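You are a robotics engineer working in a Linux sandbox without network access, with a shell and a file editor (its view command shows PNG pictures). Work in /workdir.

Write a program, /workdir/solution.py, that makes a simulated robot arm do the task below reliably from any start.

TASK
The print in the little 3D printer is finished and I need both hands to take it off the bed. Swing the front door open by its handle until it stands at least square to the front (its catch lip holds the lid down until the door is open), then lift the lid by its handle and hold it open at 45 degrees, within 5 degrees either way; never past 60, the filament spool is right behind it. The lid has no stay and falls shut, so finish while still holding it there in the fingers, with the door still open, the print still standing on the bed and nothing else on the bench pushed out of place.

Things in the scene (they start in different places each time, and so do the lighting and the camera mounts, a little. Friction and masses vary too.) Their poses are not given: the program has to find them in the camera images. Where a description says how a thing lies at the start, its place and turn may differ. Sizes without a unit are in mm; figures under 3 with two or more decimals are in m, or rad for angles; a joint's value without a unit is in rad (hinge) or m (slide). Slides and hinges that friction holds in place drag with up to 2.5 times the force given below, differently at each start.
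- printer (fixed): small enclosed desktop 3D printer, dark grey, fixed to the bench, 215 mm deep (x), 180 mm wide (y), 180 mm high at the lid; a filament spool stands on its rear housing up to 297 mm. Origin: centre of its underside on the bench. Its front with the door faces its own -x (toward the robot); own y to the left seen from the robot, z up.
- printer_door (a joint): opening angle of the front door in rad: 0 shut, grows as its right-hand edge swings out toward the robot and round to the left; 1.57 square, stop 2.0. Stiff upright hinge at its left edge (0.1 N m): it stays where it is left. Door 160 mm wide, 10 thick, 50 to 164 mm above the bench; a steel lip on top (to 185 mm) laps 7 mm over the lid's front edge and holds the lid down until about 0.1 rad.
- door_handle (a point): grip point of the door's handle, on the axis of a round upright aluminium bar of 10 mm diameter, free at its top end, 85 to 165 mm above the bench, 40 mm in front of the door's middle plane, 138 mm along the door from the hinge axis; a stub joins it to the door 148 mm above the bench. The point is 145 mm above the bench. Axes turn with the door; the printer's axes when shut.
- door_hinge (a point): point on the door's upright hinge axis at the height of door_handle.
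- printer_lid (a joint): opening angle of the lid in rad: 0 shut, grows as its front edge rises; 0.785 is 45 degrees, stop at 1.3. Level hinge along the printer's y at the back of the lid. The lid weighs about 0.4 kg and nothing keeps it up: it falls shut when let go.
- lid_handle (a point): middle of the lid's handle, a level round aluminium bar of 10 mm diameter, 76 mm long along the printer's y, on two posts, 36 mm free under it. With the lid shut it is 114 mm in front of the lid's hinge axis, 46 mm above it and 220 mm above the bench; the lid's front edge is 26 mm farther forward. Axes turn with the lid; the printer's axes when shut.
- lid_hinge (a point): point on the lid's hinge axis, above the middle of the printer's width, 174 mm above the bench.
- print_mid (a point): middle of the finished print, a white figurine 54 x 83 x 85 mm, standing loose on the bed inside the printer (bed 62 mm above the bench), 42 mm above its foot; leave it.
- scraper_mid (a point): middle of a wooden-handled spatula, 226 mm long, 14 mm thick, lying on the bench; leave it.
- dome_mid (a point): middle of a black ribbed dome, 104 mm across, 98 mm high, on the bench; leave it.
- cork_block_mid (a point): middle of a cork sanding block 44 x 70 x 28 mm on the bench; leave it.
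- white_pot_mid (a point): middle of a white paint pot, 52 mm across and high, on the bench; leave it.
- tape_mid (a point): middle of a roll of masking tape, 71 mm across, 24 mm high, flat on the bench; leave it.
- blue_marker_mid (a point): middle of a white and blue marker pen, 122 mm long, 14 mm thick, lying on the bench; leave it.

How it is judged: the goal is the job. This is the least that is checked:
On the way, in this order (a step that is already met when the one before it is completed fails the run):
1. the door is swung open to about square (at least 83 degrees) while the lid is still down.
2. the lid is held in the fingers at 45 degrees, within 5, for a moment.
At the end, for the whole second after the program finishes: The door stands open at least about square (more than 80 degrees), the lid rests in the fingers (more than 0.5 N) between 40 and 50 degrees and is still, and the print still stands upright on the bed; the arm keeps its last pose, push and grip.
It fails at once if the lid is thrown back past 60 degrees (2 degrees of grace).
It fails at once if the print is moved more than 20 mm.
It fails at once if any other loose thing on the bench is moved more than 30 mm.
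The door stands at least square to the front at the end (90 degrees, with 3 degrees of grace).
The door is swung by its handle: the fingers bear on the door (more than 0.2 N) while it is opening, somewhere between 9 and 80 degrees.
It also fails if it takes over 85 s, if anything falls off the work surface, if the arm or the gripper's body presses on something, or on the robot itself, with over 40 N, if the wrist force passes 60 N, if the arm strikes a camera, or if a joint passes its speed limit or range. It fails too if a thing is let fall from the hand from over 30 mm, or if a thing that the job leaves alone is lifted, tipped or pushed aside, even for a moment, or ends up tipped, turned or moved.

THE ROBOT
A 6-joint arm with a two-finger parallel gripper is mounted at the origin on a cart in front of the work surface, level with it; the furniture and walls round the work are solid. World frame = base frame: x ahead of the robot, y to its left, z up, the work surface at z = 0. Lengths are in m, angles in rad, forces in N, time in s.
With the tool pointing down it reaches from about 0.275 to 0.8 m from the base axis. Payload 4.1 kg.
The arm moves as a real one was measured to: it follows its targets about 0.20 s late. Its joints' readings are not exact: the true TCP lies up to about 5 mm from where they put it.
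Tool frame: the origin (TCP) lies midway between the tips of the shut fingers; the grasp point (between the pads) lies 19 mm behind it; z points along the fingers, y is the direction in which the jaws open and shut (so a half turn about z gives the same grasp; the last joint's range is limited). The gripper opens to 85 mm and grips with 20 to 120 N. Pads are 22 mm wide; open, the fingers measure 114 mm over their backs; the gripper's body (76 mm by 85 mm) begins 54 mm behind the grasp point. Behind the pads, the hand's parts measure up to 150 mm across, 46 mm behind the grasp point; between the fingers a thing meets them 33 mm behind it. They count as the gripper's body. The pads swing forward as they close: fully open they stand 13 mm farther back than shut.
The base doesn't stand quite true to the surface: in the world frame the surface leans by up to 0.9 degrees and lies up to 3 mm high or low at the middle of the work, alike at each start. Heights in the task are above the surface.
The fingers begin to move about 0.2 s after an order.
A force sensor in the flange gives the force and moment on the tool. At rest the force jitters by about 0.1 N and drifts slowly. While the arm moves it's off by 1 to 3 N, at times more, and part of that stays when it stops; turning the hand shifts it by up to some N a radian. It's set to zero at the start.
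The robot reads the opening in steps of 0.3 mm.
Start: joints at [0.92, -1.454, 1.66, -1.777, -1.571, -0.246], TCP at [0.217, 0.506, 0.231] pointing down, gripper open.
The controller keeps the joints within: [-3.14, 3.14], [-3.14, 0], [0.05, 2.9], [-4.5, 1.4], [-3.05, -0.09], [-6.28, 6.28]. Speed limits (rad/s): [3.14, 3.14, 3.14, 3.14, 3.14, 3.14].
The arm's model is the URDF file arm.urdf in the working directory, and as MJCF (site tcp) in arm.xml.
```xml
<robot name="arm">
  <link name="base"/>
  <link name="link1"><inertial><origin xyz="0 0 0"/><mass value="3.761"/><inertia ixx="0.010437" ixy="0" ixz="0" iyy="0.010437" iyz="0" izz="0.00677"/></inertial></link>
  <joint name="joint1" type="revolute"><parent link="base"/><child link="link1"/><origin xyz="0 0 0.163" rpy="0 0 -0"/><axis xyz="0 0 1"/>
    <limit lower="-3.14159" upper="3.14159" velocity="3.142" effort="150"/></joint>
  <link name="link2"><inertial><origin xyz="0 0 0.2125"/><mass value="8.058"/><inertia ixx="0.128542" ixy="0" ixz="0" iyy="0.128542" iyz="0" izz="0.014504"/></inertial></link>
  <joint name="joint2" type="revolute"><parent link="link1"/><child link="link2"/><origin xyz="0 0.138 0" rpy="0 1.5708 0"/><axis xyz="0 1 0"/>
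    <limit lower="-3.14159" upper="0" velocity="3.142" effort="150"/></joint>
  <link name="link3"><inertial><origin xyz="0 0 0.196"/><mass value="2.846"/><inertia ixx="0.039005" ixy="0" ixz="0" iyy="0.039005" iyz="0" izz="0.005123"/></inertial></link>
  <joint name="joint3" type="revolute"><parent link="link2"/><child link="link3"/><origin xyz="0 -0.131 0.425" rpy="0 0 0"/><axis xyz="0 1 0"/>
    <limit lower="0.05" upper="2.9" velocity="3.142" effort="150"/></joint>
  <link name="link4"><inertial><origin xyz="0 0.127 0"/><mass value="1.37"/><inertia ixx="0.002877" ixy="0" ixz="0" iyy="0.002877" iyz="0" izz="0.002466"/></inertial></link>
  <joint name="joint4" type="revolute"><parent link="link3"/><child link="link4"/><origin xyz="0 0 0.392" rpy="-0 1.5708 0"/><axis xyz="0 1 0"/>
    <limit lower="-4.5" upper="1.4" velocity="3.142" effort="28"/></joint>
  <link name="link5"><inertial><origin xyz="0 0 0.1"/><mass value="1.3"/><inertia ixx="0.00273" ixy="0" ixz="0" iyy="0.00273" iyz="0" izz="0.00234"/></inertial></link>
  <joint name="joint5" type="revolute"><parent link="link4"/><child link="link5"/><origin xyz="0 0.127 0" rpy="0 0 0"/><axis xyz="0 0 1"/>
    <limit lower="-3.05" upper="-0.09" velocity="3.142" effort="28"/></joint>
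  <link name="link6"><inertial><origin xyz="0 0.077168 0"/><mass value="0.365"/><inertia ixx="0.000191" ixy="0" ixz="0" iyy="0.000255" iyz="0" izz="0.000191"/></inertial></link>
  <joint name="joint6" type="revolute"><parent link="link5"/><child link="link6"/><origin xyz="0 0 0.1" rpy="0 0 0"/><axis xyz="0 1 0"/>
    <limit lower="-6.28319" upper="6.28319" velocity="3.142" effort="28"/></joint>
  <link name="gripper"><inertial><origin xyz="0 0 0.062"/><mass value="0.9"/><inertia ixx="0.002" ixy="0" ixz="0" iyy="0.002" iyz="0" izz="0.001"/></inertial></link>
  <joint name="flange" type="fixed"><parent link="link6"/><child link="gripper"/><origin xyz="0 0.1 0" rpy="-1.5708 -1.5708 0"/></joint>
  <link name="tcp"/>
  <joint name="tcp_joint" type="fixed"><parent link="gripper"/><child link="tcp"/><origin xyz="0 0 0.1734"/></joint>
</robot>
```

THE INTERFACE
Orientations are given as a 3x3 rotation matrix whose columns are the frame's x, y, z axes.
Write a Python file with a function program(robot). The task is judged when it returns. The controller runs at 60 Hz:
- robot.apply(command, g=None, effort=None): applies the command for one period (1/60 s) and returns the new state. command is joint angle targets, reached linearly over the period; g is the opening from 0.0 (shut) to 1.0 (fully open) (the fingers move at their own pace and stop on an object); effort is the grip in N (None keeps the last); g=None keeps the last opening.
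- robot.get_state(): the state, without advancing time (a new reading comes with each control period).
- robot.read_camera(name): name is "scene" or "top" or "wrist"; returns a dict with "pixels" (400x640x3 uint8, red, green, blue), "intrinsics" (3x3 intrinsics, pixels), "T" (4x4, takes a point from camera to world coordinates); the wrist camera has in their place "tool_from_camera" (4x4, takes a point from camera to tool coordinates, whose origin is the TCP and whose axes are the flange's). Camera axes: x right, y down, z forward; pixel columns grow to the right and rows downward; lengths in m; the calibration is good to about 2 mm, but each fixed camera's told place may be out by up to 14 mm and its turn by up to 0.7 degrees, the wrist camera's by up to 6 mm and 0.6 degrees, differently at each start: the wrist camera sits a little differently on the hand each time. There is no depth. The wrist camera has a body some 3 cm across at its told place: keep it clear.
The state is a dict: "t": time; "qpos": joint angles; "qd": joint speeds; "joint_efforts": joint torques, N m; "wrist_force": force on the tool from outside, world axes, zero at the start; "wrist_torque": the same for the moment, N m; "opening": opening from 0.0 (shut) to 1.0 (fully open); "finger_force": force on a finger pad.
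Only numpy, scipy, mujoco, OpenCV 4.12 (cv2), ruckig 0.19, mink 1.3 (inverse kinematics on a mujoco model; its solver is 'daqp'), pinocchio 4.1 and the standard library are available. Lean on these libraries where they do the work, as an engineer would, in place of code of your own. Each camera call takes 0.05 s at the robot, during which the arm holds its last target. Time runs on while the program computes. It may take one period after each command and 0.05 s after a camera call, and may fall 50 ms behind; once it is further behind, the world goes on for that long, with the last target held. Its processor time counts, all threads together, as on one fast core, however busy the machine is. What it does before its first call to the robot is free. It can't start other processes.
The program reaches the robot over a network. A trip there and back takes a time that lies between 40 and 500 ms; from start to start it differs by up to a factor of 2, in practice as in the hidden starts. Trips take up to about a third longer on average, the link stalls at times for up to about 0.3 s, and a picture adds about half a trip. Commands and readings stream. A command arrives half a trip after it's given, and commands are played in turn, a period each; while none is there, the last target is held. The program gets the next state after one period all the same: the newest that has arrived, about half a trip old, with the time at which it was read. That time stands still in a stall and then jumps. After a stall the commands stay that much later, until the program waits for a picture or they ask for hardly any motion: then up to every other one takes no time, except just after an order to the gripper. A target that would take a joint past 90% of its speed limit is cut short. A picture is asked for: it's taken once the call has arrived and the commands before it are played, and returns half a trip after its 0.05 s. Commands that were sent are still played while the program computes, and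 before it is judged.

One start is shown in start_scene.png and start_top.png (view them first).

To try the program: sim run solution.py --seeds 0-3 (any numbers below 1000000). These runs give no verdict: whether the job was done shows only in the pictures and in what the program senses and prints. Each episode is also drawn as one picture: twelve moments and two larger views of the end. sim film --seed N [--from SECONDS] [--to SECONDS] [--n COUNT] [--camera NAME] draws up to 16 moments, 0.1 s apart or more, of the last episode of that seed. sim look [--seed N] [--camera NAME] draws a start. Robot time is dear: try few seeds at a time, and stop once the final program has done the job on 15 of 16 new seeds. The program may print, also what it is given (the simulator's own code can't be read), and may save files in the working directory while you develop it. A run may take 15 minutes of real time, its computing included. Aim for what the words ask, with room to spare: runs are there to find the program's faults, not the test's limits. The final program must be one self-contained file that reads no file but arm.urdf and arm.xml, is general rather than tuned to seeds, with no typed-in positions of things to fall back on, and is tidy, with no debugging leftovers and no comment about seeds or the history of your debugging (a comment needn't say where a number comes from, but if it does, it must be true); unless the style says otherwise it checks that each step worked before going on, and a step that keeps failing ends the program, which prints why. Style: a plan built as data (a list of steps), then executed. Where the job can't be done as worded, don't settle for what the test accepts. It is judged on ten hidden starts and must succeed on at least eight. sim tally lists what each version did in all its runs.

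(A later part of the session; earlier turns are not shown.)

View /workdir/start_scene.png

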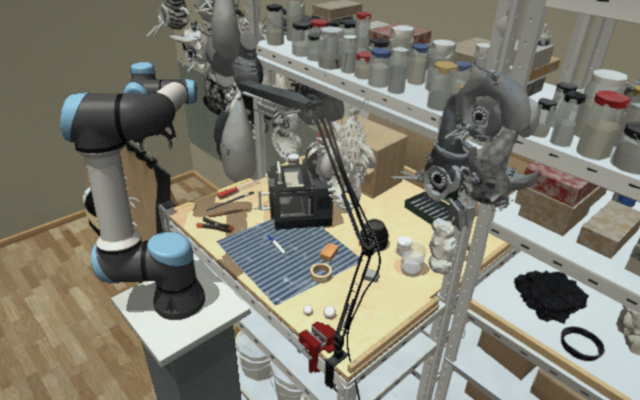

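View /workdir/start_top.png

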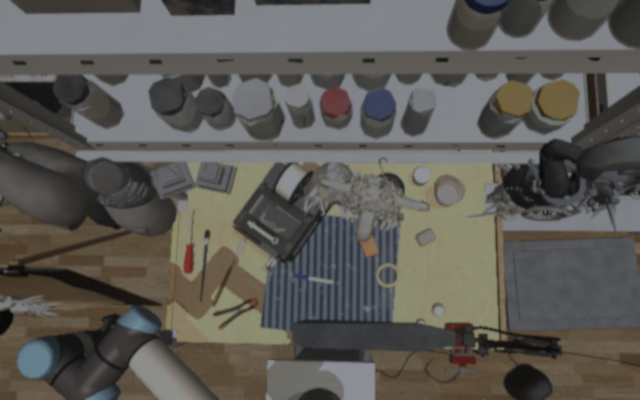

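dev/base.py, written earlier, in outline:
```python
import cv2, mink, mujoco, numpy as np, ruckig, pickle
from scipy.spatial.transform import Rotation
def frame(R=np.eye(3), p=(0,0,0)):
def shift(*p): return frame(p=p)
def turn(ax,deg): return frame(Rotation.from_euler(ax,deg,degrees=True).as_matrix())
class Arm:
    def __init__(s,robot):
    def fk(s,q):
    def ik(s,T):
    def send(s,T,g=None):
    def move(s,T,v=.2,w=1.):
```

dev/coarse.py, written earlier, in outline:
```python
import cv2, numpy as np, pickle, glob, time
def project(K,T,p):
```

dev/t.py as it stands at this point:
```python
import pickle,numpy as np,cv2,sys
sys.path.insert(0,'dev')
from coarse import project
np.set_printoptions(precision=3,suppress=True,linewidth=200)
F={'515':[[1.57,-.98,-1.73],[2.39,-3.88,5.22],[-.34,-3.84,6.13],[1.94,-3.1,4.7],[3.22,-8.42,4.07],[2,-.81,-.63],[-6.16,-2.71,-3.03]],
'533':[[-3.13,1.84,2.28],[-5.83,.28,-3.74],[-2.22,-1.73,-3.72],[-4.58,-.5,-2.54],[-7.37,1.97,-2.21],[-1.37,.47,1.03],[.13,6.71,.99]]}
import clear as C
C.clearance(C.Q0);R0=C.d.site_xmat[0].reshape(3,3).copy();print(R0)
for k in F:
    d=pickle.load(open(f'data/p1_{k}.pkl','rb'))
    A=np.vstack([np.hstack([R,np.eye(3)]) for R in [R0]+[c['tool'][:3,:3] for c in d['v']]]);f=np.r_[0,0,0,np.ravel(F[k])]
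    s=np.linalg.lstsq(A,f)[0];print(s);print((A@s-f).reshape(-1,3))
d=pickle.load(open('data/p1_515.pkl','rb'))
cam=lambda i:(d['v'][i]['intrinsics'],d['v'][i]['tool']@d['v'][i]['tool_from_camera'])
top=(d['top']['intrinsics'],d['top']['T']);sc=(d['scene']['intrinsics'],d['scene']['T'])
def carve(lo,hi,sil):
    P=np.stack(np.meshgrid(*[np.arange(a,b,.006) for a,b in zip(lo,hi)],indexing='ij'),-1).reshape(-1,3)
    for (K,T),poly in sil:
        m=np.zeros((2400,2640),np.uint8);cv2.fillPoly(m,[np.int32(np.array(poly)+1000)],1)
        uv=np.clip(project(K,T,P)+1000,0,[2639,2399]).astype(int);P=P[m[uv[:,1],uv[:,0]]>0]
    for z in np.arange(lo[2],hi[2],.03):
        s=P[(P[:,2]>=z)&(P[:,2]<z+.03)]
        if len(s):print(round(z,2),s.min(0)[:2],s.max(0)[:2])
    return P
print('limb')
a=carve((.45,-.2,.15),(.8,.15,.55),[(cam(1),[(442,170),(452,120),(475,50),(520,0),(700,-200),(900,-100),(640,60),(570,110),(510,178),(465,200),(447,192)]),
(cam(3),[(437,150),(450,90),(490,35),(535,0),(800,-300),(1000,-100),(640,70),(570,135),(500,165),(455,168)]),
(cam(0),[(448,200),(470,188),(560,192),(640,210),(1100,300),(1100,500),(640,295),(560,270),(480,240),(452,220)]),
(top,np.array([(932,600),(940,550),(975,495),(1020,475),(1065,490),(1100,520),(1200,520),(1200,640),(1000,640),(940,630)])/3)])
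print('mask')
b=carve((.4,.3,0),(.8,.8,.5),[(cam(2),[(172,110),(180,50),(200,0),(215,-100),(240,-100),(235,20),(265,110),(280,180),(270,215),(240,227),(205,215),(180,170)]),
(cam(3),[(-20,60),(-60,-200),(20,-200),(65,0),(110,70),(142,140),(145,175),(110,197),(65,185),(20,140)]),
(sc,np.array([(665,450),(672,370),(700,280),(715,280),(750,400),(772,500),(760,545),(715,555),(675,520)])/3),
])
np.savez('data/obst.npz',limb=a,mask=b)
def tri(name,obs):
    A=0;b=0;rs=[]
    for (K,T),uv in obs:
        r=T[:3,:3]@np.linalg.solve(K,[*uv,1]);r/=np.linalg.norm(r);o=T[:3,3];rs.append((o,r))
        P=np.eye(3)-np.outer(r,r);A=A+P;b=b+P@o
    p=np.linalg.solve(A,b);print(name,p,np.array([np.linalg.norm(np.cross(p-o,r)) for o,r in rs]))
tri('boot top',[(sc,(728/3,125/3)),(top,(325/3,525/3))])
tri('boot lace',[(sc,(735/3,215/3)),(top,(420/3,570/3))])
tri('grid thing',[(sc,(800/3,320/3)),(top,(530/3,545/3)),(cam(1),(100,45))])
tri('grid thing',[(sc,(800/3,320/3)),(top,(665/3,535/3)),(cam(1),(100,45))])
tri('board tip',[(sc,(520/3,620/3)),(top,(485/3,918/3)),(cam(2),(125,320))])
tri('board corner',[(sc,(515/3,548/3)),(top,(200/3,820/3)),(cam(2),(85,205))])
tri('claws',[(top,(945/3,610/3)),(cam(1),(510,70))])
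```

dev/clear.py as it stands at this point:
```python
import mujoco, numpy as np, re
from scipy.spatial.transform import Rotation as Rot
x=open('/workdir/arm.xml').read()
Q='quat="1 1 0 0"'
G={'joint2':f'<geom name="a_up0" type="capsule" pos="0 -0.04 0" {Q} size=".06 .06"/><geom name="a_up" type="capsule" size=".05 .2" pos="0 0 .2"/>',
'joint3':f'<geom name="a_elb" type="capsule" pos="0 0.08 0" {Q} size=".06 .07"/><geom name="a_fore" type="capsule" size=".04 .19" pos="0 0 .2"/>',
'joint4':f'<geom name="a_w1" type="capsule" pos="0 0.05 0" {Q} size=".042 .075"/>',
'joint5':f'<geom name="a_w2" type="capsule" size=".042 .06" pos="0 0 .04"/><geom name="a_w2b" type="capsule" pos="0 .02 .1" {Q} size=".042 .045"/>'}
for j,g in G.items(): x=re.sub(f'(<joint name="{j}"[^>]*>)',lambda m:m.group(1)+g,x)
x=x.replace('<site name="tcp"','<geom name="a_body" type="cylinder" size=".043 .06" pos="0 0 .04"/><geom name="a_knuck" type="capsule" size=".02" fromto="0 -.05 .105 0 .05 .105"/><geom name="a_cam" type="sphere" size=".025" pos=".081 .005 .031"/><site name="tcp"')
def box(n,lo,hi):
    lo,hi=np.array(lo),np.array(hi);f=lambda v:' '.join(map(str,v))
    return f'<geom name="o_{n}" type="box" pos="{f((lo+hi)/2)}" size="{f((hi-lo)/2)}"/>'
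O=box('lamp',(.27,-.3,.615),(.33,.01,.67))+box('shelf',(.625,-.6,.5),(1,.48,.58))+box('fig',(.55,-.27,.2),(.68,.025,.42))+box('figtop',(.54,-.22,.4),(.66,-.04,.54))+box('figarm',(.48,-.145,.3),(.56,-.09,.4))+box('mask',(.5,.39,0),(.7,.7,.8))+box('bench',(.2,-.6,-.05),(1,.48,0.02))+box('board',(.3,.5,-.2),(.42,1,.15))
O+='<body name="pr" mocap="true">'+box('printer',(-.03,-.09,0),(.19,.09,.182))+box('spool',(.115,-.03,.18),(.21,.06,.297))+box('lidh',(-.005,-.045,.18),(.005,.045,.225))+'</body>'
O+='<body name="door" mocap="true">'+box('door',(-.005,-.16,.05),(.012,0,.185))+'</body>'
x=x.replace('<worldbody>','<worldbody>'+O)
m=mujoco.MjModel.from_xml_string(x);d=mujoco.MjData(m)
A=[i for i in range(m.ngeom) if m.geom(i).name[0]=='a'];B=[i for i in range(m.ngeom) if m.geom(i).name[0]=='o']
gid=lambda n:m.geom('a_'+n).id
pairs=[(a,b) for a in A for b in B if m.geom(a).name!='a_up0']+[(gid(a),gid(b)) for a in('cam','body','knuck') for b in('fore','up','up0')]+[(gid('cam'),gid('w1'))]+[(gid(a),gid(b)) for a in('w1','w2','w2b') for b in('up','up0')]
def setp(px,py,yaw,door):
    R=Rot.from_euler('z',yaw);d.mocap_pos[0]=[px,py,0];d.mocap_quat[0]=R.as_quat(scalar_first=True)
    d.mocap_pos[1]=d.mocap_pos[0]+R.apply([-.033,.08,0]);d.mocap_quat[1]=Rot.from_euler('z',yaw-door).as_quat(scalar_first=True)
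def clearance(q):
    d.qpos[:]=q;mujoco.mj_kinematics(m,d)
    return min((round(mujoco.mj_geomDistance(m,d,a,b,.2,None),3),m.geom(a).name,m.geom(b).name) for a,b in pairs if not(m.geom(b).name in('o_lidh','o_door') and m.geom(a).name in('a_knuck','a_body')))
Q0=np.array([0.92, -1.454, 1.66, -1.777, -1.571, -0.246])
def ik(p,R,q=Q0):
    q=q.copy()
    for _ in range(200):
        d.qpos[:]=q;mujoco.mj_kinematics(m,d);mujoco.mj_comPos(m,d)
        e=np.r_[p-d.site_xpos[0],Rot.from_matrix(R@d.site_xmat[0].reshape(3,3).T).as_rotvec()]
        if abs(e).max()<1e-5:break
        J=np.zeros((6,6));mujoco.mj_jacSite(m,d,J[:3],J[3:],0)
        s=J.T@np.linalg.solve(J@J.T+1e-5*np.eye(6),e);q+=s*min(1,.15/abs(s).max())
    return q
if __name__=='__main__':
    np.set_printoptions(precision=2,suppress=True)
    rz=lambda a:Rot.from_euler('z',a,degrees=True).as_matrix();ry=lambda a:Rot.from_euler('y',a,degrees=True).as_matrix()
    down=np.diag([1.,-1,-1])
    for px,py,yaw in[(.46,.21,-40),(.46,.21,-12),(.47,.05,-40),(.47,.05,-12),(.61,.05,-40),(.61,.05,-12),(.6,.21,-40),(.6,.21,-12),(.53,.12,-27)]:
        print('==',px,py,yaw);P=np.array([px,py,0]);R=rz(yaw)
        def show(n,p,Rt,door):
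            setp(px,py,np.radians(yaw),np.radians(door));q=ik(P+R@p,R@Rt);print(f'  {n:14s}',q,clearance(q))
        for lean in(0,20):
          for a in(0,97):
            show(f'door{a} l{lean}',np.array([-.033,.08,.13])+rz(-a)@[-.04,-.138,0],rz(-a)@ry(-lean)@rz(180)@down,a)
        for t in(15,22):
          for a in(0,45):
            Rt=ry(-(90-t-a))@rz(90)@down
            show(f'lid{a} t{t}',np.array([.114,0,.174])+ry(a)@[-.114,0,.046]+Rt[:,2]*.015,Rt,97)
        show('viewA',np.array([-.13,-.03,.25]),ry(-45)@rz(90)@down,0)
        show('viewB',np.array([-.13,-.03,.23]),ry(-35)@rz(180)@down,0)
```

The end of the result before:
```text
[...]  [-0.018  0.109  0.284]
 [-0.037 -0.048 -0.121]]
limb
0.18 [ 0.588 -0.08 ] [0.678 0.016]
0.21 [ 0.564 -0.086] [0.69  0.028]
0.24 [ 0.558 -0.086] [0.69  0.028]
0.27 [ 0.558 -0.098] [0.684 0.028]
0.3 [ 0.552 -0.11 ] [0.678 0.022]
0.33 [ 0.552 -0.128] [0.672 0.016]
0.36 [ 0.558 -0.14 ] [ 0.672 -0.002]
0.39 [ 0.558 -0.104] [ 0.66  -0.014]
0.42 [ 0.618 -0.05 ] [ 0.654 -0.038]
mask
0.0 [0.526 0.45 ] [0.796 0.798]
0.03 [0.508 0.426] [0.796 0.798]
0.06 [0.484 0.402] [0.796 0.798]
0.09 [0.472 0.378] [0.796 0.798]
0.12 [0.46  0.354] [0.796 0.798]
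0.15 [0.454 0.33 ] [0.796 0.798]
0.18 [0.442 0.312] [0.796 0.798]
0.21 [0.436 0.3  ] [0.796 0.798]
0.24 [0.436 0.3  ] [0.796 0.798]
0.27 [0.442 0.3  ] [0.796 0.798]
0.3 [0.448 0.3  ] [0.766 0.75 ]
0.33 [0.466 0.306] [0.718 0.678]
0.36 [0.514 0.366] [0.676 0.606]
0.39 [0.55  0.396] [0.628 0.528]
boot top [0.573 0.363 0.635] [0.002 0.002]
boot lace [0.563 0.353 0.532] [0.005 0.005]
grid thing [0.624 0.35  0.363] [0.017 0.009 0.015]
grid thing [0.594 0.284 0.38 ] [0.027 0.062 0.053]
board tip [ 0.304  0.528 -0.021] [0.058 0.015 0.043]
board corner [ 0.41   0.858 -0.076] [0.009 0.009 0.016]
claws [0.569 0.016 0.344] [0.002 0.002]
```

```bash
cd /workdir; sed -i 's|^\])$|(top,np.array([(300,590),(340,540),(480,570),(530,610),(535,670),(490,708),(420,705),(340,660)])/3)])|' dev/t.py; python dev/t.py | sed -n '/^mask/,/^boot/p'
cat > dev/c2.py <<'E'
import sys;sys.path.insert(0,'dev')
from clear import *
import clear as C
from base import shift,turn,DOWN
ob=np.load('data/obst.npz')
grid=lambda lo,hi:np.stack(np.meshgrid(*[np.arange(a,b+.001,.015) for a,b in zip(lo,hi)]),-1).reshape(-1,3)
clouds=dict(limb=ob['limb'][::3],mask=ob['mask'][::3],boot=grid((.52,.32,.47),(.63,.45,.65)),gridthing=grid((.59,.24,.33),(.68,.4,.5)))
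C.pairs[:]=[(a,b) for a,b in pairs if m.geom(b).name not in('o_fig','o_mask','o_board')]
m.geom('a_cam').size[0]=.018
def cl(q):
    best=clearance(q)
    for a in A:
        for n,P in clouds.items():
            L=(P-d.geom_xpos[a])@d.geom_xmat[a].reshape(3,3);r,h=m.geom_size[a][:2]
            dz=np.maximum(abs(L[:,2])-h,0);dr=np.hypot(L[:,0],L[:,1])
            dist=np.hypot(dz,np.maximum(dr-r,0)).min() if m.geom_type[a]==5 else np.hypot(dz,dr).min()-r
            best=min(best,(round(float(dist),3),m.geom(a).name,n))
    return best
rng=np.random.default_rng(0)
poses=[]
for _ in range(60):
    yaw=rng.uniform(-39,-15);poses.append((shift(rng.uniform(.54,.67),rng.uniform(.02,.17),0)@turn('z',yaw)@shift(-.08,0,0),yaw))
def ev(name,T,door):
    r=[];Q=[]
    for P,yaw in poses:
        setp(*P[:2,3],np.radians(yaw),np.radians(door));W=P@T;q=ik(W[:3,3],W[:3,:3]);r.append(cl(q));Q.append(q)
    r.sort();print(name,r[0],r[2],r[6],np.min(Q,0).round(2),np.max(Q,0).round(2))
if __name__=='__main__':
  for spin in(0,180):
    for lean in(0,10,20):
        for a in(0,96):
            ev(f'door{a} lean{lean} spin{spin}',shift(-.033,.08,.145)@turn('z',-a)@shift(-.04,-.138,0)@turn('y',-lean)@turn('z',spin)@DOWN@shift(0,0,.012),a)
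  for t in(15,22,30):
    for a in(0,45):
        ev(f'lid{a} t{t}',shift(.114,0,.174)@turn('y',a)@shift(-.114,0,.046)@turn('y',t-90)@turn('z',90)@DOWN@shift(0,0,.015),96)
E
python dev/c2.py
```

```text
mask
0.0 [0.532 0.462] [0.706 0.72 ]
0.03 [0.526 0.45 ] [0.7   0.708]
0.06 [0.52  0.438] [0.694 0.69 ]
0.09 [0.52  0.426] [0.688 0.672]
0.12 [0.514 0.414] [0.682 0.654]
0.15 [0.514 0.402] [0.67  0.642]
0.18 [0.508 0.396] [0.664 0.624]
0.21 [0.508 0.384] [0.658 0.606]
0.24 [0.502 0.378] [0.652 0.588]
0.27 [0.496 0.372] [0.64  0.576]
0.3 [0.496 0.366] [0.634 0.552]
0.33 [0.502 0.366] [0.628 0.534]
0.36 [0.514 0.366] [0.622 0.51 ]
0.39 [0.55  0.396] [0.604 0.492]
boot top [0.573 0.363 0.635] [0.002 0.002]
door0 lean0 spin0 (-0.015, 'a_cam', 'limb') (-0.012, 'a_cam', 'limb') (-0.006, 'a_cam', 'limb') [-0.27 -1.74  1.85 -2.05 -1.57  0.01] [ 0.15 -1.39  2.21 -2.03 -1.57  0.82]
door96 lean0 spin0 (-0.04, 'a_w2b', 'mask') (-0.039, 'a_w2b', 'mask') (-0.026, 'a_w2b', 'mask') [ 0.18 -1.62  1.44 -2.05 -1.57 -4.03] [ 0.52 -1.09  2.1  -1.92 -1.57  2.46]
door0 lean10 spin0 (-0.012, 'a_cam', 'limb') (0.001, 'a_cam', 'limb') (0.015, 'a_cam', 'limb') [-0.26 -1.82  1.94 -2.29 -1.71  0.02] [ 0.21 -1.42  2.32 -2.2  -1.57  0.88]
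door96 lean10 spin0 (-0.041, 'a_w2b', 'mask') (-0.04, 'a_w2b', 'mask') (-0.038, 'a_w2b', 'mask') [ 0.25 -1.54  1.24 -1.92 -1.71 -3.95] [ 0.55 -0.99  1.99 -1.66 -1.62  2.52]
door0 lean20 spin0 (0.009, 'a_cam', 'limb') (0.026, 'a_cam', 'limb') (0.041, 'a_cam', 'limb') [-0.26 -1.87  2.02 -2.55 -1.85  0.02] [ 0.29 -1.43  2.45 -2.36 -1.58  0.93]
door96 lean20 spin0 (-0.041, 'a_w2b', 'mask') (-0.04, 'a_w2', 'gridthing') (-0.04, 'a_w2b', 'gridthing') [ 0.31 -1.44  1.03 -1.77 -1.83 -3.86] [ 0.6  -0.87  1.89 -1.4  -1.67  2.59]
door0 lean0 spin180 (0.006, 'a_body', 'limb') (0.024, 'a_body', 'o_printer') (0.024, 'a_body', 'o_printer') [-0.27 -1.74  1.85 -2.05 -1.57 -3.13] [ 0.15 -1.39  2.21 -2.03 -1.57 -2.32]
door96 lean0 spin180 (-0.04, 'a_w2b', 'mask') (-0.039, 'a_w2b', 'mask') (-0.026, 'a_w2b', 'mask') [ 0.18 -1.62  1.44 -2.05 -1.57 -0.99] [ 0.52 -1.09  2.1  -1.92 -1.57 -0.33]
door0 lean10 spin180 (0.032, 'a_body', 'limb') (0.033, 'a_body', 'o_printer') (0.033, 'a_body', 'o_printer') [-0.26 -1.82  1.94 -2.29 -1.71 -3.13] [ 0.21 -1.42  2.32 -2.2  -1.57 -2.26]
door96 lean10 spin180 (-0.041, 'a_w2b', 'mask') (-0.04, 'a_w2b', 'mask') (-0.038, 'a_w2b', 'mask') [ 0.25 -1.54  1.24 -1.92 -1.71 -0.91] [ 0.55 -0.99  1.99 -1.66 -1.62 -0.31]
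door0 lean20 spin180 (0.043, 'a_body', 'o_printer') (0.043, 'a_body', 'o_printer') (0.043, 'a_body', 'o_printer') [-0.26 -1.87  2.02 -2.55 -1.85 -3.13] [ 0.29 -1.43  2.45 -2.36 -1.58 -2.21]
door96 lean20 spin180 (-0.041, 'a_w2b', 'mask') (-0.04, 'a_w2', 'gridthing') (-0.04, 'a_w2b', 'gridthing') [ 0.31 -1.44  1.03 -1.77 -1.83 -0.83] [ 0.6  -0.87  1.89 -1.4  -1.67 -0.28]
lid0 t15 (0.014, 'a_knuck', 'o_printer') (0.014, 'a_knuck', 'o_printer') (0.014, 'a_knuck', 'o_printer') [-0.06 -1.27  1.94 -4.17 -2.67 -1.51] [ 0.52 -0.99  2.57 -3.48 -1.79 -1.02]
lid45 t15 (-0.016, 'a_w2b', 'gridthing') (-0.011, 'a_cam', 'gridthing') (-0.009, 'a_cam', 'gridthing') [-0.14 -1.66  1.56 -2.42 -1.97 -1.45] [ 0.21 -1.31  1.99 -2.18 -1.64 -0.77]
lid0 t22 (0.012, 'a_knuck', 'limb') (0.02, 'a_knuck', 'o_printer') (0.02, 'a_knuck', 'o_printer') [-0.07 -1.41  1.96 -3.89 -2.58 -1.49] [ 0.5  -1.09  2.56 -3.22 -1.78 -0.87]
lid45 t22 (-0.016, 'a_cam', 'gridthing') (-0.015, 'a_cam', 'gridthing') (-0.013, 'a_cam', 'gridthing') [-0.15 -1.63  1.48 -2.23 -1.87 -1.45] [ 0.17 -1.29  1.89 -2.04 -1.62 -0.77]
lid0 t30 (0.008, 'a_knuck', 'limb') (0.024, 'a_cam', 'mask') (0.026, 'a_knuck', 'o_printer') [-0.08 -1.56  1.96 -3.58 -2.47 -1.46] [ 0.47 -1.18  2.53 -2.97 -1.75 -0.76]
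lid45 t30 (-0.026, 'a_w2b', 'o_shelf') (-0.021, 'a_w2b', 'o_shelf') (-0.014, 'a_w2b', 'o_shelf') [-0.16 -1.59  1.38 -2.03 -1.76 -1.45] [ 0.13 -1.26  1.78 -1.89 -1.6  -0.79]
```

```bash
cd /workdir; cat >> dev/t.py <<'E'
tri('knob',[(sc,(678/3,462/3)),(cam(2),(187,155)),(cam(3),(25,120))])
tri('knob+top',[(sc,(678/3,462/3)),(cam(2),(187,155)),(cam(3),(25,120)),(top,(452/3,695/3))])
tri('bottom',[(sc,(735/3,555/3)),(cam(2),(243,226)),(cam(3),(118,194))])
for z in(.1,.2,.3,.4,.5):
  for y in(.42,.48,.54):
    print(z,y,project(*sc,np.array([.58,y,z]))*3,project(*top,np.array([.58,y,z]))*3,project(*cam(2),np.array([.58,y,z])))
im=[cv2.resize(d['v'][i]['pixels'][y:y+230,x:x+230,::-1],None,fx=4,fy=4,interpolation=cv2.INTER_CUBIC) for i,x,y in[(0,210,55),(5,260,50)]]
cv2.imwrite('pics/v.png',np.hstack(im))
E
python dev/t.py | sed -n '/^knob/,$p'
```

View /workdir/pics/v.png

View /workdir/pics/film_5_1.png

```text
knob [0.491 0.47  0.178] [0.008 0.007 0.008]
knob+top [0.508 0.491 0.163] [0.009 0.014 0.007 0.019]
bottom [0.523 0.436 0.038] [0.014 0.011 0.006]
0.1 0.42 [758.855 505.835] [547.177 644.803] [281.654 182.194]
0.1 0.48 [732.925 492.195] [486.449 645.485] [253.466 165.368]
0.1 0.54 [707.885 479.024] [426.003 646.164] [228.333 150.365]
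0.2 0.42 [750.117 441.576] [507.729 628.913] [274.737 120.144]
0.2 0.48 [723.655 428.727] [442.462 629.687] [242.378 104.693]
0.2 0.54 [698.126 416.332] [377.521 630.456] [214.067  91.174]
0.3 0.42 [740.893 373.748] [461.74  610.388] [264.865  31.574]
0.3 0.48 [713.88  361.799] [391.2   611.276] [226.931  20.155]
0.3 0.54 [687.845 350.283] [321.041 612.159] [194.606  10.425]
0.4 0.42 [731.142 302.044] [407.434 588.513] [ 249.626 -105.14 ]
0.4 0.48 [703.556 291.12 ] [330.695 589.545] [ 203.921 -105.768]
0.4 0.54 [676.997 280.602] [254.409 590.571] [ 166.479 -106.282]
0.5 0.42 [720.817 226.123] [342.332 562.289] [ 223.011 -343.904]
0.5 0.48 [692.638 216.364] [258.201 563.508] [ 165.996 -313.316]
0.5 0.54 [665.537 206.979] [174.615 564.72 ] [ 122.24  -289.842]
```

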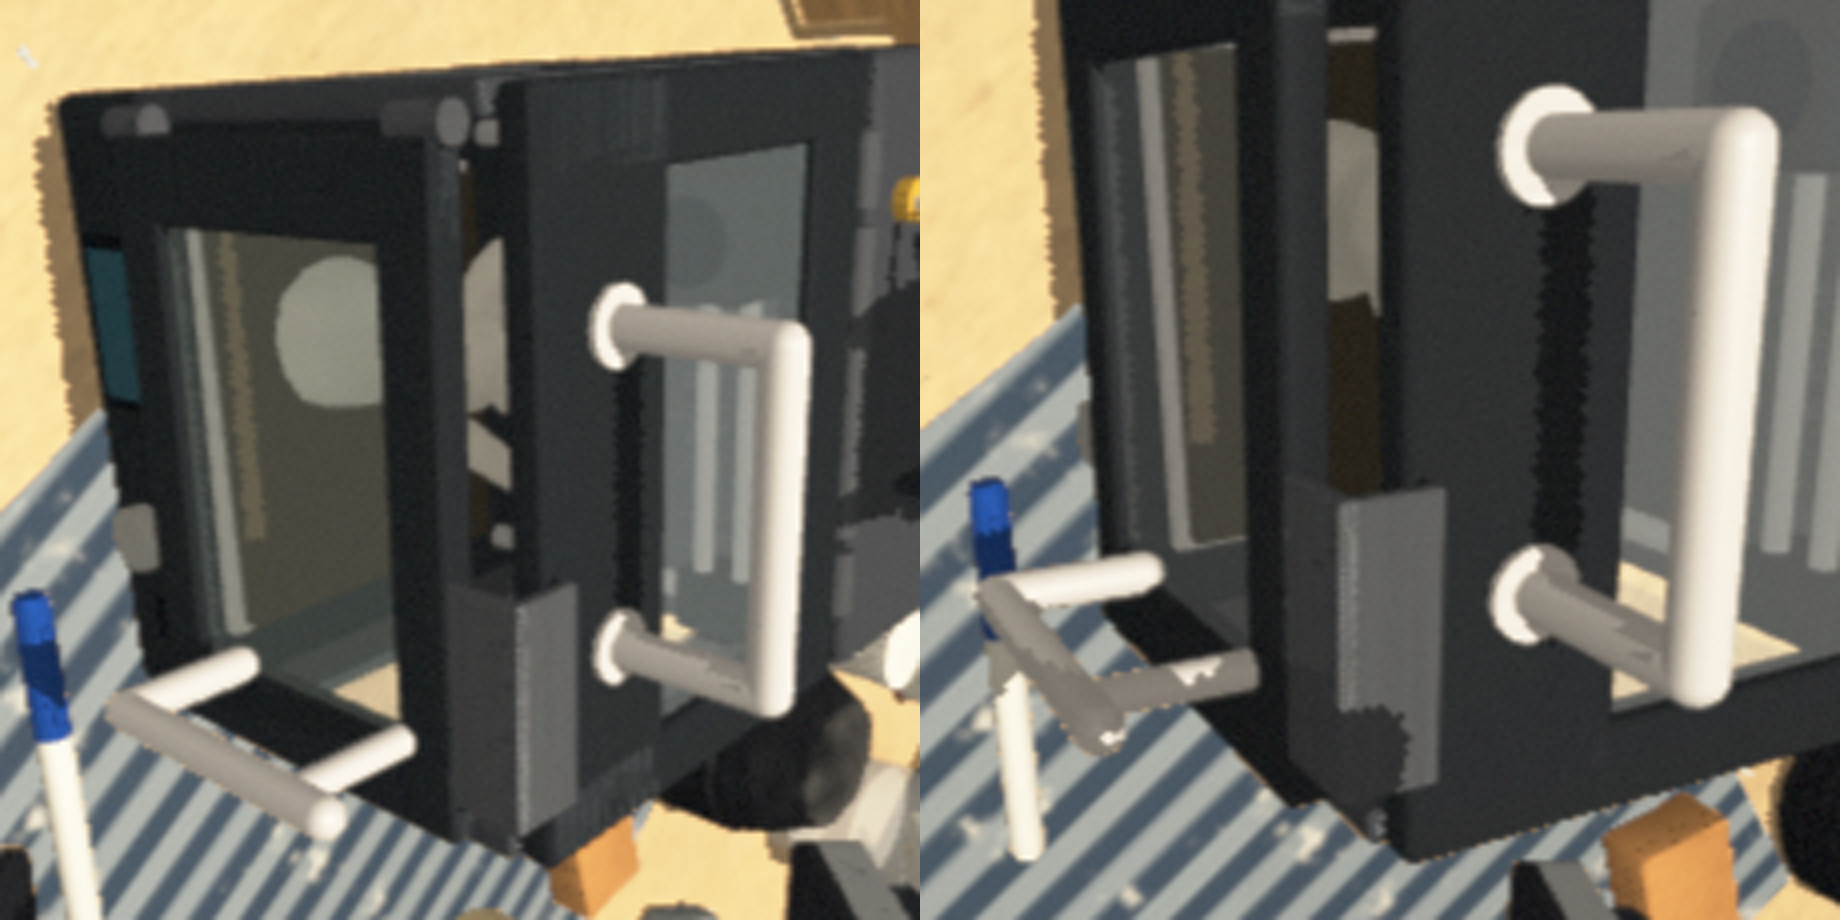

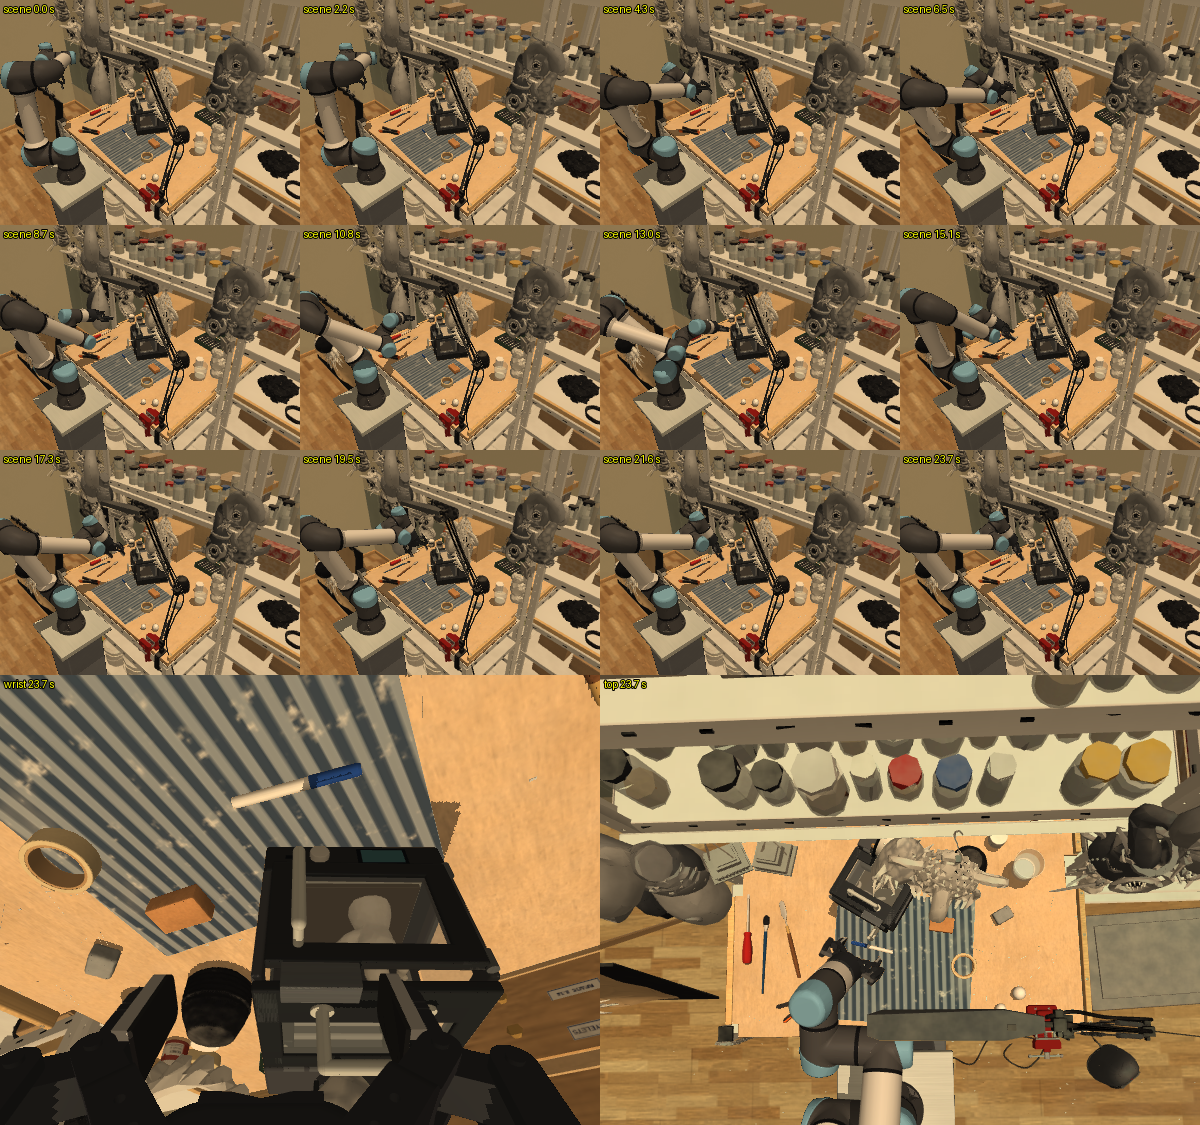

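```bash
cd /workdir; cat > dev/c3.py <<'E'
import sys;sys.path.insert(0,'dev')
import c2,pickle,cv2,os
from c2 import *
from coarse import find
np.set_printoptions(precision=3,suppress=True,linewidth=200)
if not os.path.exists('data/poses.npy'):
  D=pickle.load(open('data/p0_24166.pkl','rb'));red=lambda im:(im[...,0]/(im.astype(np.float32).sum(2)+1)).astype(np.float32)
  t=red(D['top']['pixels'])[240:280,182:202];L=[]
  for s in range(3,27):
    im=cv2.imread(f'data/top_{s}.png')[...,::-1];r=cv2.matchTemplate(red(im)[210:310,152:232],t,cv2.TM_CCOEFF_NORMED);i,j=np.unravel_index(r.argmax(),r.shape)
    c=dict(D['top']);c['pixels']=np.roll(im,(30-i,30-j),(0,1));L.append(find(c)[:3])
  np.save('data/poses.npy',L+[(.533,.065,-30),(.515,.14,-37),(.56,.125,-33)])
L=np.load('data/poses.npy');c2.poses[:]=[(shift(x,y,0)@turn('z',w),w) for x,y,w in L]
cen=np.array([(P@shift(.08,0,0))[:2,3] for P,_ in c2.poses])
zs=np.arange(.02,.42,.015);rs=np.interp(zs,[.02,.07,.16,.3,.42],[.03,.07,.08,.05,.02])
clouds['mask']=np.array([(.565+r*np.cos(a),.48+r*np.sin(a),z) for z,r in zip(zs,rs) for a in np.arange(0,6.3,.2)])
clouds['gridthing']=grid((.59,.3,.35),(.68,.4,.5));clouds['g2']=grid((.6,.2,.41),(.68,.3,.5))
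if __name__=='__main__':
  print(L.min(0),L.max(0),cen.min(0),cen.max(0))
  for spin in(0,180):
    for lean in(-10,0,10,20):
        for a in(0,95):
            ev(f'door{a} lean{lean} spin{spin}',shift(-.033,.08,.145)@turn('z',-a)@shift(-.04,-.138,0)@turn('y',-lean)@turn('z',spin)@DOWN@shift(0,0,.005),a)
  for t in(8,15,22):
    for a in(0,45):
        ev(f'lid{a} t{t}',shift(.114,0,.174)@turn('y',a)@shift(-.114,0,.046)@turn('y',t-90)@turn('z',90)@DOWN@shift(0,0,.015),96)
E
python dev/c3.py
```

```text
[  0.476   0.056 -39.   ] [  0.596   0.197 -18.   ] [0.543 0.012] [0.663 0.157]
door0 lean-10 spin0 (-0.014, 'a_cam', 'limb') (-0.002, 'a_cam', 'limb') (0.006, 'a_cam', 'limb') [-0.24 -1.63  1.82 -1.87 -1.55  0.15] [ 0.06 -1.41  2.06 -1.82 -1.46  0.71]
door95 lean-10 spin0 (0.028, 'a_body', 'mask') (0.04, 'a_w2b', 'boot') (0.059, 'a_w2b', 'boot') [ 0.17 -1.59  1.79 -2.24 -1.51 -4.06] [ 0.5  -1.31  2.1  -2.18 -1.43  2.41]
door0 lean0 spin0 (-0.011, 'a_cam', 'limb') (0.014, 'a_cam', 'limb') (0.027, 'a_cam', 'limb') [-0.21 -1.68  1.94 -2.03 -1.57  0.16] [ 0.13 -1.49  2.14 -2.02 -1.57  0.78]
door95 lean0 spin0 (0.001, 'a_w2b', 'boot') (0.013, 'a_w2b', 'boot') (0.028, 'a_w2b', 'boot') [ 0.22 -1.51  1.63 -2.03 -1.57 -3.99] [ 0.53 -1.24  1.97 -1.97 -1.57  2.47]
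door0 lean10 spin0 (-0.006, 'a_cam', 'limb') (0.036, 'a_cam', 'limb') (0.04, 'a_body', 'o_printer') [-0.18 -1.74  2.06 -2.26 -1.7   0.18] [ 0.21 -1.54  2.25 -2.19 -1.6   0.85]
door95 lean10 spin0 (-0.01, 'a_w2b', 'gridthing') (-0.006, 'a_w2b', 'boot') (0.002, 'a_w2b', 'boot') [ 0.27 -1.43  1.46 -1.87 -1.69 -3.91] [ 0.56 -1.14  1.85 -1.72 -1.63  2.53]
door0 lean20 spin0 (0.017, 'a_cam', 'limb') (0.049, 'a_body', 'o_printer') (0.049, 'a_body', 'o_printer') [-0.16 -1.79  2.18 -2.51 -1.85  0.2 ] [ 0.3  -1.58  2.37 -2.35 -1.64  0.92]
door95 lean20 spin0 (-0.037, 'a_w2b', 'gridthing') (-0.033, 'a_w2b', 'gridthing') (0.008, 'a_w2', 'mask') [ 0.31 -1.33  1.27 -1.7  -1.8  -3.83] [ 0.59 -1.03  1.73 -1.48 -1.67  2.59]
door0 lean-10 spin180 (-0.014, 'a_w2b', 'limb') (0.021, 'a_knuck', 'o_printer') (0.021, 'a_knuck', 'o_printer') [-0.24 -1.63  1.82 -1.87 -1.55 -3.  ] [ 0.06 -1.41  2.06 -1.82 -1.46 -2.43]
door95 lean-10 spin180 (0.002, 'a_cam', 'mask') (0.032, 'a_cam', 'mask') (0.047, 'a_cam', 'gridthing') [ 0.17 -1.59  1.79 -2.24 -1.51 -0.92] [ 0.5  -1.31  2.1  -2.18 -1.43 -0.37]
door0 lean0 spin180 (0.018, 'a_body', 'limb') (0.03, 'a_knuck', 'o_printer') (0.03, 'a_knuck', 'o_printer') [-0.21 -1.68  1.94 -2.03 -1.57 -2.98] [ 0.13 -1.49  2.14 -2.02 -1.57 -2.36]
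door95 lean0 spin180 (-0.008, 'a_cam', 'mask') (0.001, 'a_w2b', 'boot') (0.018, 'a_w2b', 'boot') [ 0.22 -1.51  1.63 -2.03 -1.57 -0.85] [ 0.53 -1.24  1.97 -1.97 -1.57 -0.34]
door0 lean10 spin180 (0.04, 'a_body', 'limb') (0.04, 'a_body', 'o_printer') (0.04, 'a_body', 'o_printer') [-0.18 -1.74  2.06 -2.26 -1.7  -2.96] [ 0.21 -1.54  2.25 -2.19 -1.6  -2.29]
door95 lean10 spin180 (-0.01, 'a_w2b', 'gridthing') (-0.007, 'a_cam', 'mask') (-0.005, 'a_w2b', 'boot') [ 0.27 -1.43  1.46 -1.87 -1.69 -0.77] [ 0.56 -1.14  1.85 -1.72 -1.63 -0.32]
door0 lean20 spin180 (0.049, 'a_body', 'o_printer') (0.049, 'a_body', 'o_printer') (0.049, 'a_body', 'o_printer') [-0.16 -1.79  2.18 -2.51 -1.85 -2.94] [ 0.3  -1.58  2.37 -2.35 -1.64 -2.22]
door95 lean20 spin180 (-0.037, 'a_w2b', 'gridthing') (-0.033, 'a_w2b', 'gridthing') (-0.01, 'a_w2b', 'mask') [ 0.31 -1.33  1.27 -1.7  -1.8  -0.69] [ 0.59 -1.03  1.73 -1.48 -1.67 -0.28]
lid0 t8 (0.009, 'a_knuck', 'o_printer') (0.009, 'a_knuck', 'o_printer') (0.009, 'a_knuck', 'o_printer') [ 0.1  -1.08  2.07 -4.31 -2.74 -1.5 ] [ 0.58 -0.97  2.42 -3.88 -2.04 -1.23]
lid45 t8 (0.0, 'a_cam', 'g2') (0.004, 'a_body', 'limb') (0.01, 'a_cam', 'g2') [-0.07 -1.6   1.79 -2.59 -2.06 -1.33] [ 0.25 -1.42  2.   -2.37 -1.75 -0.79]
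lid0 t15 (0.014, 'a_knuck', 'o_printer') (0.014, 'a_knuck', 'o_printer') (0.014, 'a_knuck', 'o_printer') [ 0.1  -1.21  2.13 -4.07 -2.68 -1.44] [ 0.57 -1.09  2.44 -3.55 -2.02 -1.01]
lid45 t15 (-0.007, 'a_cam', 'g2') (0.001, 'a_body', 'limb') (0.004, 'a_body', 'limb') [-0.09 -1.59  1.71 -2.4  -1.96 -1.32] [ 0.21 -1.4   1.91 -2.22 -1.71 -0.79]
lid0 t22 (0.02, 'a_knuck', 'o_printer') (0.02, 'a_knuck', 'o_printer') (0.02, 'a_knuck', 'o_printer') [ 0.08 -1.34  2.14 -3.82 -2.59 -1.39] [ 0.55 -1.19  2.44 -3.28 -1.98 -0.86]
lid45 t22 (-0.013, 'a_cam', 'g2') (0.0, 'a_body', 'limb') (0.002, 'a_cam', 'g2') [-0.11 -1.57  1.61 -2.22 -1.86 -1.32] [ 0.17 -1.38  1.82 -2.08 -1.68 -0.8 ]
```

```bash
cd /workdir; cat > dev/geo.py <<'E'
import sys;sys.path.insert(0,'dev')
import pickle,cv2,numpy as np,glob
from scipy.optimize import least_squares
from scipy.ndimage import map_coordinates
from base import *
from coarse import project
np.set_printoptions(precision=2,suppress=True,linewidth=200)
nudge=lambda v:frame(Rotation.from_rotvec(v[3:]).as_matrix(),v[:3])
ap=lambda T,p:p@T[:3,:3].T+T[:3,3]
G0=np.array([.038,.005,-.074,-.058,.088,.004,.165,.038,.005,.148])
def bars(g):
    w,rp,x,y,zl,rs,zt,hl,rb,zs=g
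    return [((0,-hl,.22),(0,hl,.22),rb),((0,w,.188),(0,w,.213),rp),((0,-w,.188),(0,-w,.213),rp),((x,y,.085),(x,y,zt),rb),((x+.008,y,zs),(x+.032,y,zs),rs),((x+.008,y,zl),(x+.032,y,zl),rs)]
def outline(B,eye):
    P=[];N=[];I=[]
    for i,(a,b,r) in enumerate(B):
        a,b=np.array(a),np.array(b);c=np.linspace(a,b,int(np.linalg.norm(b-a)/.003));n=np.cross(b-a,a-eye);n/=np.linalg.norm(n)
        for s in(1,-1):P+=list(c+s*r*n);N+=[s*n]*len(c);I+=[i]*len(c)
        if i in(0,3):
            for e,o in((a,b),(b,a)):
                t=np.cross(n,e-eye);t*=np.sign(t@(e-o))/np.linalg.norm(t)
                for an in np.linspace(-1,1,5):m=t*np.cos(an)+n*np.sin(an);P.append(e+r*m);N.append(m);I.append(i)
    return np.array(P),np.array(N),np.array(I)
def pix(B,K,T):
    P,N,I=outline(B,T[:3,3]);uv=project(K,T,P);n=project(K,T,P+1e-4*N)-uv;return uv,n/np.linalg.norm(n,axis=1)[:,None],I
samp=lambda im,uv:map_coordinates(im,[uv[...,1],uv[...,0]],order=1,mode='nearest')
def meas(im,uv,n,I,R):
    s=np.arange(-R,R+.01,.25);p=uv[:,None]+s[:,None]*n[:,None];g=samp(im,p-.75*n[:,None])-samp(im,p+.75*n[:,None]);k=g.argmax(1)
    ok=(g.max(1)>15)&(k>0)&(k<len(s)-1)&(uv>2).all(1)&(uv<[638,398]).all(1);return p[np.arange(len(k)),k][ok],I[ok]
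def res(B,K,T,uv,I):
    r=np.c_[uv,np.ones(len(uv))]@np.linalg.inv(K).T@T[:3,:3].T;r/=np.linalg.norm(r,axis=1)[:,None]
    a,b,rad=[np.array([x[k] for x in B])[I] for k in range(3)]
    u=np.cross(a-T[:3,3],r);v=np.cross(b-a,r);t=np.clip(-(u*v).sum(1)/(v*v).sum(1),0,1)
    return (np.linalg.norm(u+t[:,None]*v,axis=1)-rad)/.0005
for k,f in enumerate(sorted(glob.glob('data/p1_*'))):
    d=pickle.load(open(f,'rb'));V=[d['v'][i] for i in(0,1,3,4,5,6)];x=np.r_[np.zeros(12),G0,np.zeros(6*len(V))]
    cam=lambda x,j:np.linalg.inv(d['P']@nudge(x[:6]))@V[j]['tool']@nudge(x[22+6*j:28+6*j])@V[j]['tool_from_camera']@nudge(x[6:12])
    for it,R in enumerate((5,4,2,2)):
        M=[]
        for j,c in enumerate(V):
            im=c['pixels'][...,2].astype(np.float32);uv,n,I=pix(bars(x[12:22]),c['intrinsics'],cam(x,j))
            if it==0:
                b=cv2.GaussianBlur(np.log(im+20),(0,0),1.2);S=np.stack(np.meshgrid(*[np.arange(-45,46,1.5)]*2),-1).reshape(-1,1,2)
                sc=np.clip(samp(b,uv+S-2*n)-samp(b,uv+S+2*n),-.6,.6).mean(1);uv=uv+S[sc.argmax()];print(S[sc.argmax()],sc.max())
            M.append(meas(cv2.GaussianBlur(im,(0,0),.7),uv,n,I,R))
        sig=np.r_[.03,.03,.003,.015,.015,.1,[.004]*3,[.006]*3,[.01]*10,([.0005]*3+[.001]*3)*len(V)];x0=np.r_[np.zeros(12),G0,np.zeros(6*len(V))]
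        fn=lambda x:np.concatenate([res(bars(x[12:22]),V[j]['intrinsics'],cam(x,j),*M[j]) for j in range(len(V))]+[(x-x0)/sig])
        s=least_squares(fn,x,loss='soft_l1',f_scale=.7,x_scale=sig);x=s.x
    print(f,'med',np.median(abs(s.fun))*.5,'\npose',x[:6]*1e3,'\ncam',x[6:12]*1e3,'\ngeo',x[12:22]*1e3,'\n',x[22:].reshape(-1,6)*1e3)
    ims=[]
    for j,c in enumerate(V):
        im=c['pixels'][...,::-1].copy()
        for p in pix(bars(x[12:22]),c['intrinsics'],cam(x,j))[0]:cv2.circle(im,np.int32(p.round()),0,(0,0,255),-1)
        for p in project(c['intrinsics'],c['tool_from_camera']@nudge(x[6:12]),np.array([[a,b,-.013] for a in(-.011,.011) for b in(-.0425,.0425)])):cv2.circle(im,np.int32(p.round()),1,(0,255,0),-1)
        ims.append(im)
    cv2.imwrite(f'pics/v{k}.png',np.vstack([np.hstack(ims[:3]),np.hstack(ims[3:])]))
E
python dev/geo.py
```

View /workdir/pics/v1.png

```text
[[-1.5  1.5]] 0.29228708
[[-10.5   4.5]] 0.19154283
[[-15.   3.]] 0.15366542
[[-9.  9.]] 0.1757081
[[-7.5 -1.5]] 0.18480338
[[7.5 3. ]] 0.30134922
data/p1_515.pkl med 0.28710863470998627 
pose [-24.08  -3.    -1.17   3.99   7.44  61.04] 
cam [ 0.26  5.07 45.69  2.99  7.02  3.08] 
geo [ 30.41   4.08 -60.46 -43.84 112.98   3.14 180.38  30.54   3.33 163.34] 
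 [[ -3.01  -1.99   1.72   0.29  -0.07  -0.07]
 [-14.02   0.25  -0.35  -0.34   0.05   0.51]
 [  0.57 -17.92   0.57  -0.01   0.04   0.1 ]
 [ 15.39   2.26  -7.93  -0.21   0.14  -0.1 ]
 [  4.15  -0.05  -4.87   0.06   0.27   0.43]
 [ -5.1    0.25   1.08   0.07  -0.37  -2.57]]
[[ 6.  -7.5]] 0.21900885
[[ -1.5 -12. ]] 0.10534429
[[  3. -15.]] 0.19215651
[[-22.5 -15. ]] 0.11754201
[[16.5 -9. ]] 0.18575476
[[ 6.  13.5]] 0.28299755
data/p1_533.pkl med 0.2701133698553699 
pose [-28.89  -9.94  -0.08   9.56  15.04   2.95] 
cam [ 7.5  17.06 80.28 -1.77  3.26 -1.11] 
geo [ 22.21   3.   -41.08 -33.01 139.91   2.66 188.47  22.81   1.98 176.61] 
 [[ -5.25  -0.18  16.76  -0.05  -0.2    0.03]
 [-15.52  26.27  -0.66  -0.25  -0.21   0.02]
 [  0.33  -6.82   0.19   0.13   0.27   0.15]
 [ 33.82   0.3    0.16  -0.11   0.08  -0.01]
 [ 10.83  -2.72  -4.09   0.24   0.13  -0.03]
 [ -0.56   0.77   0.02   0.    -0.1   -0.21]]
```

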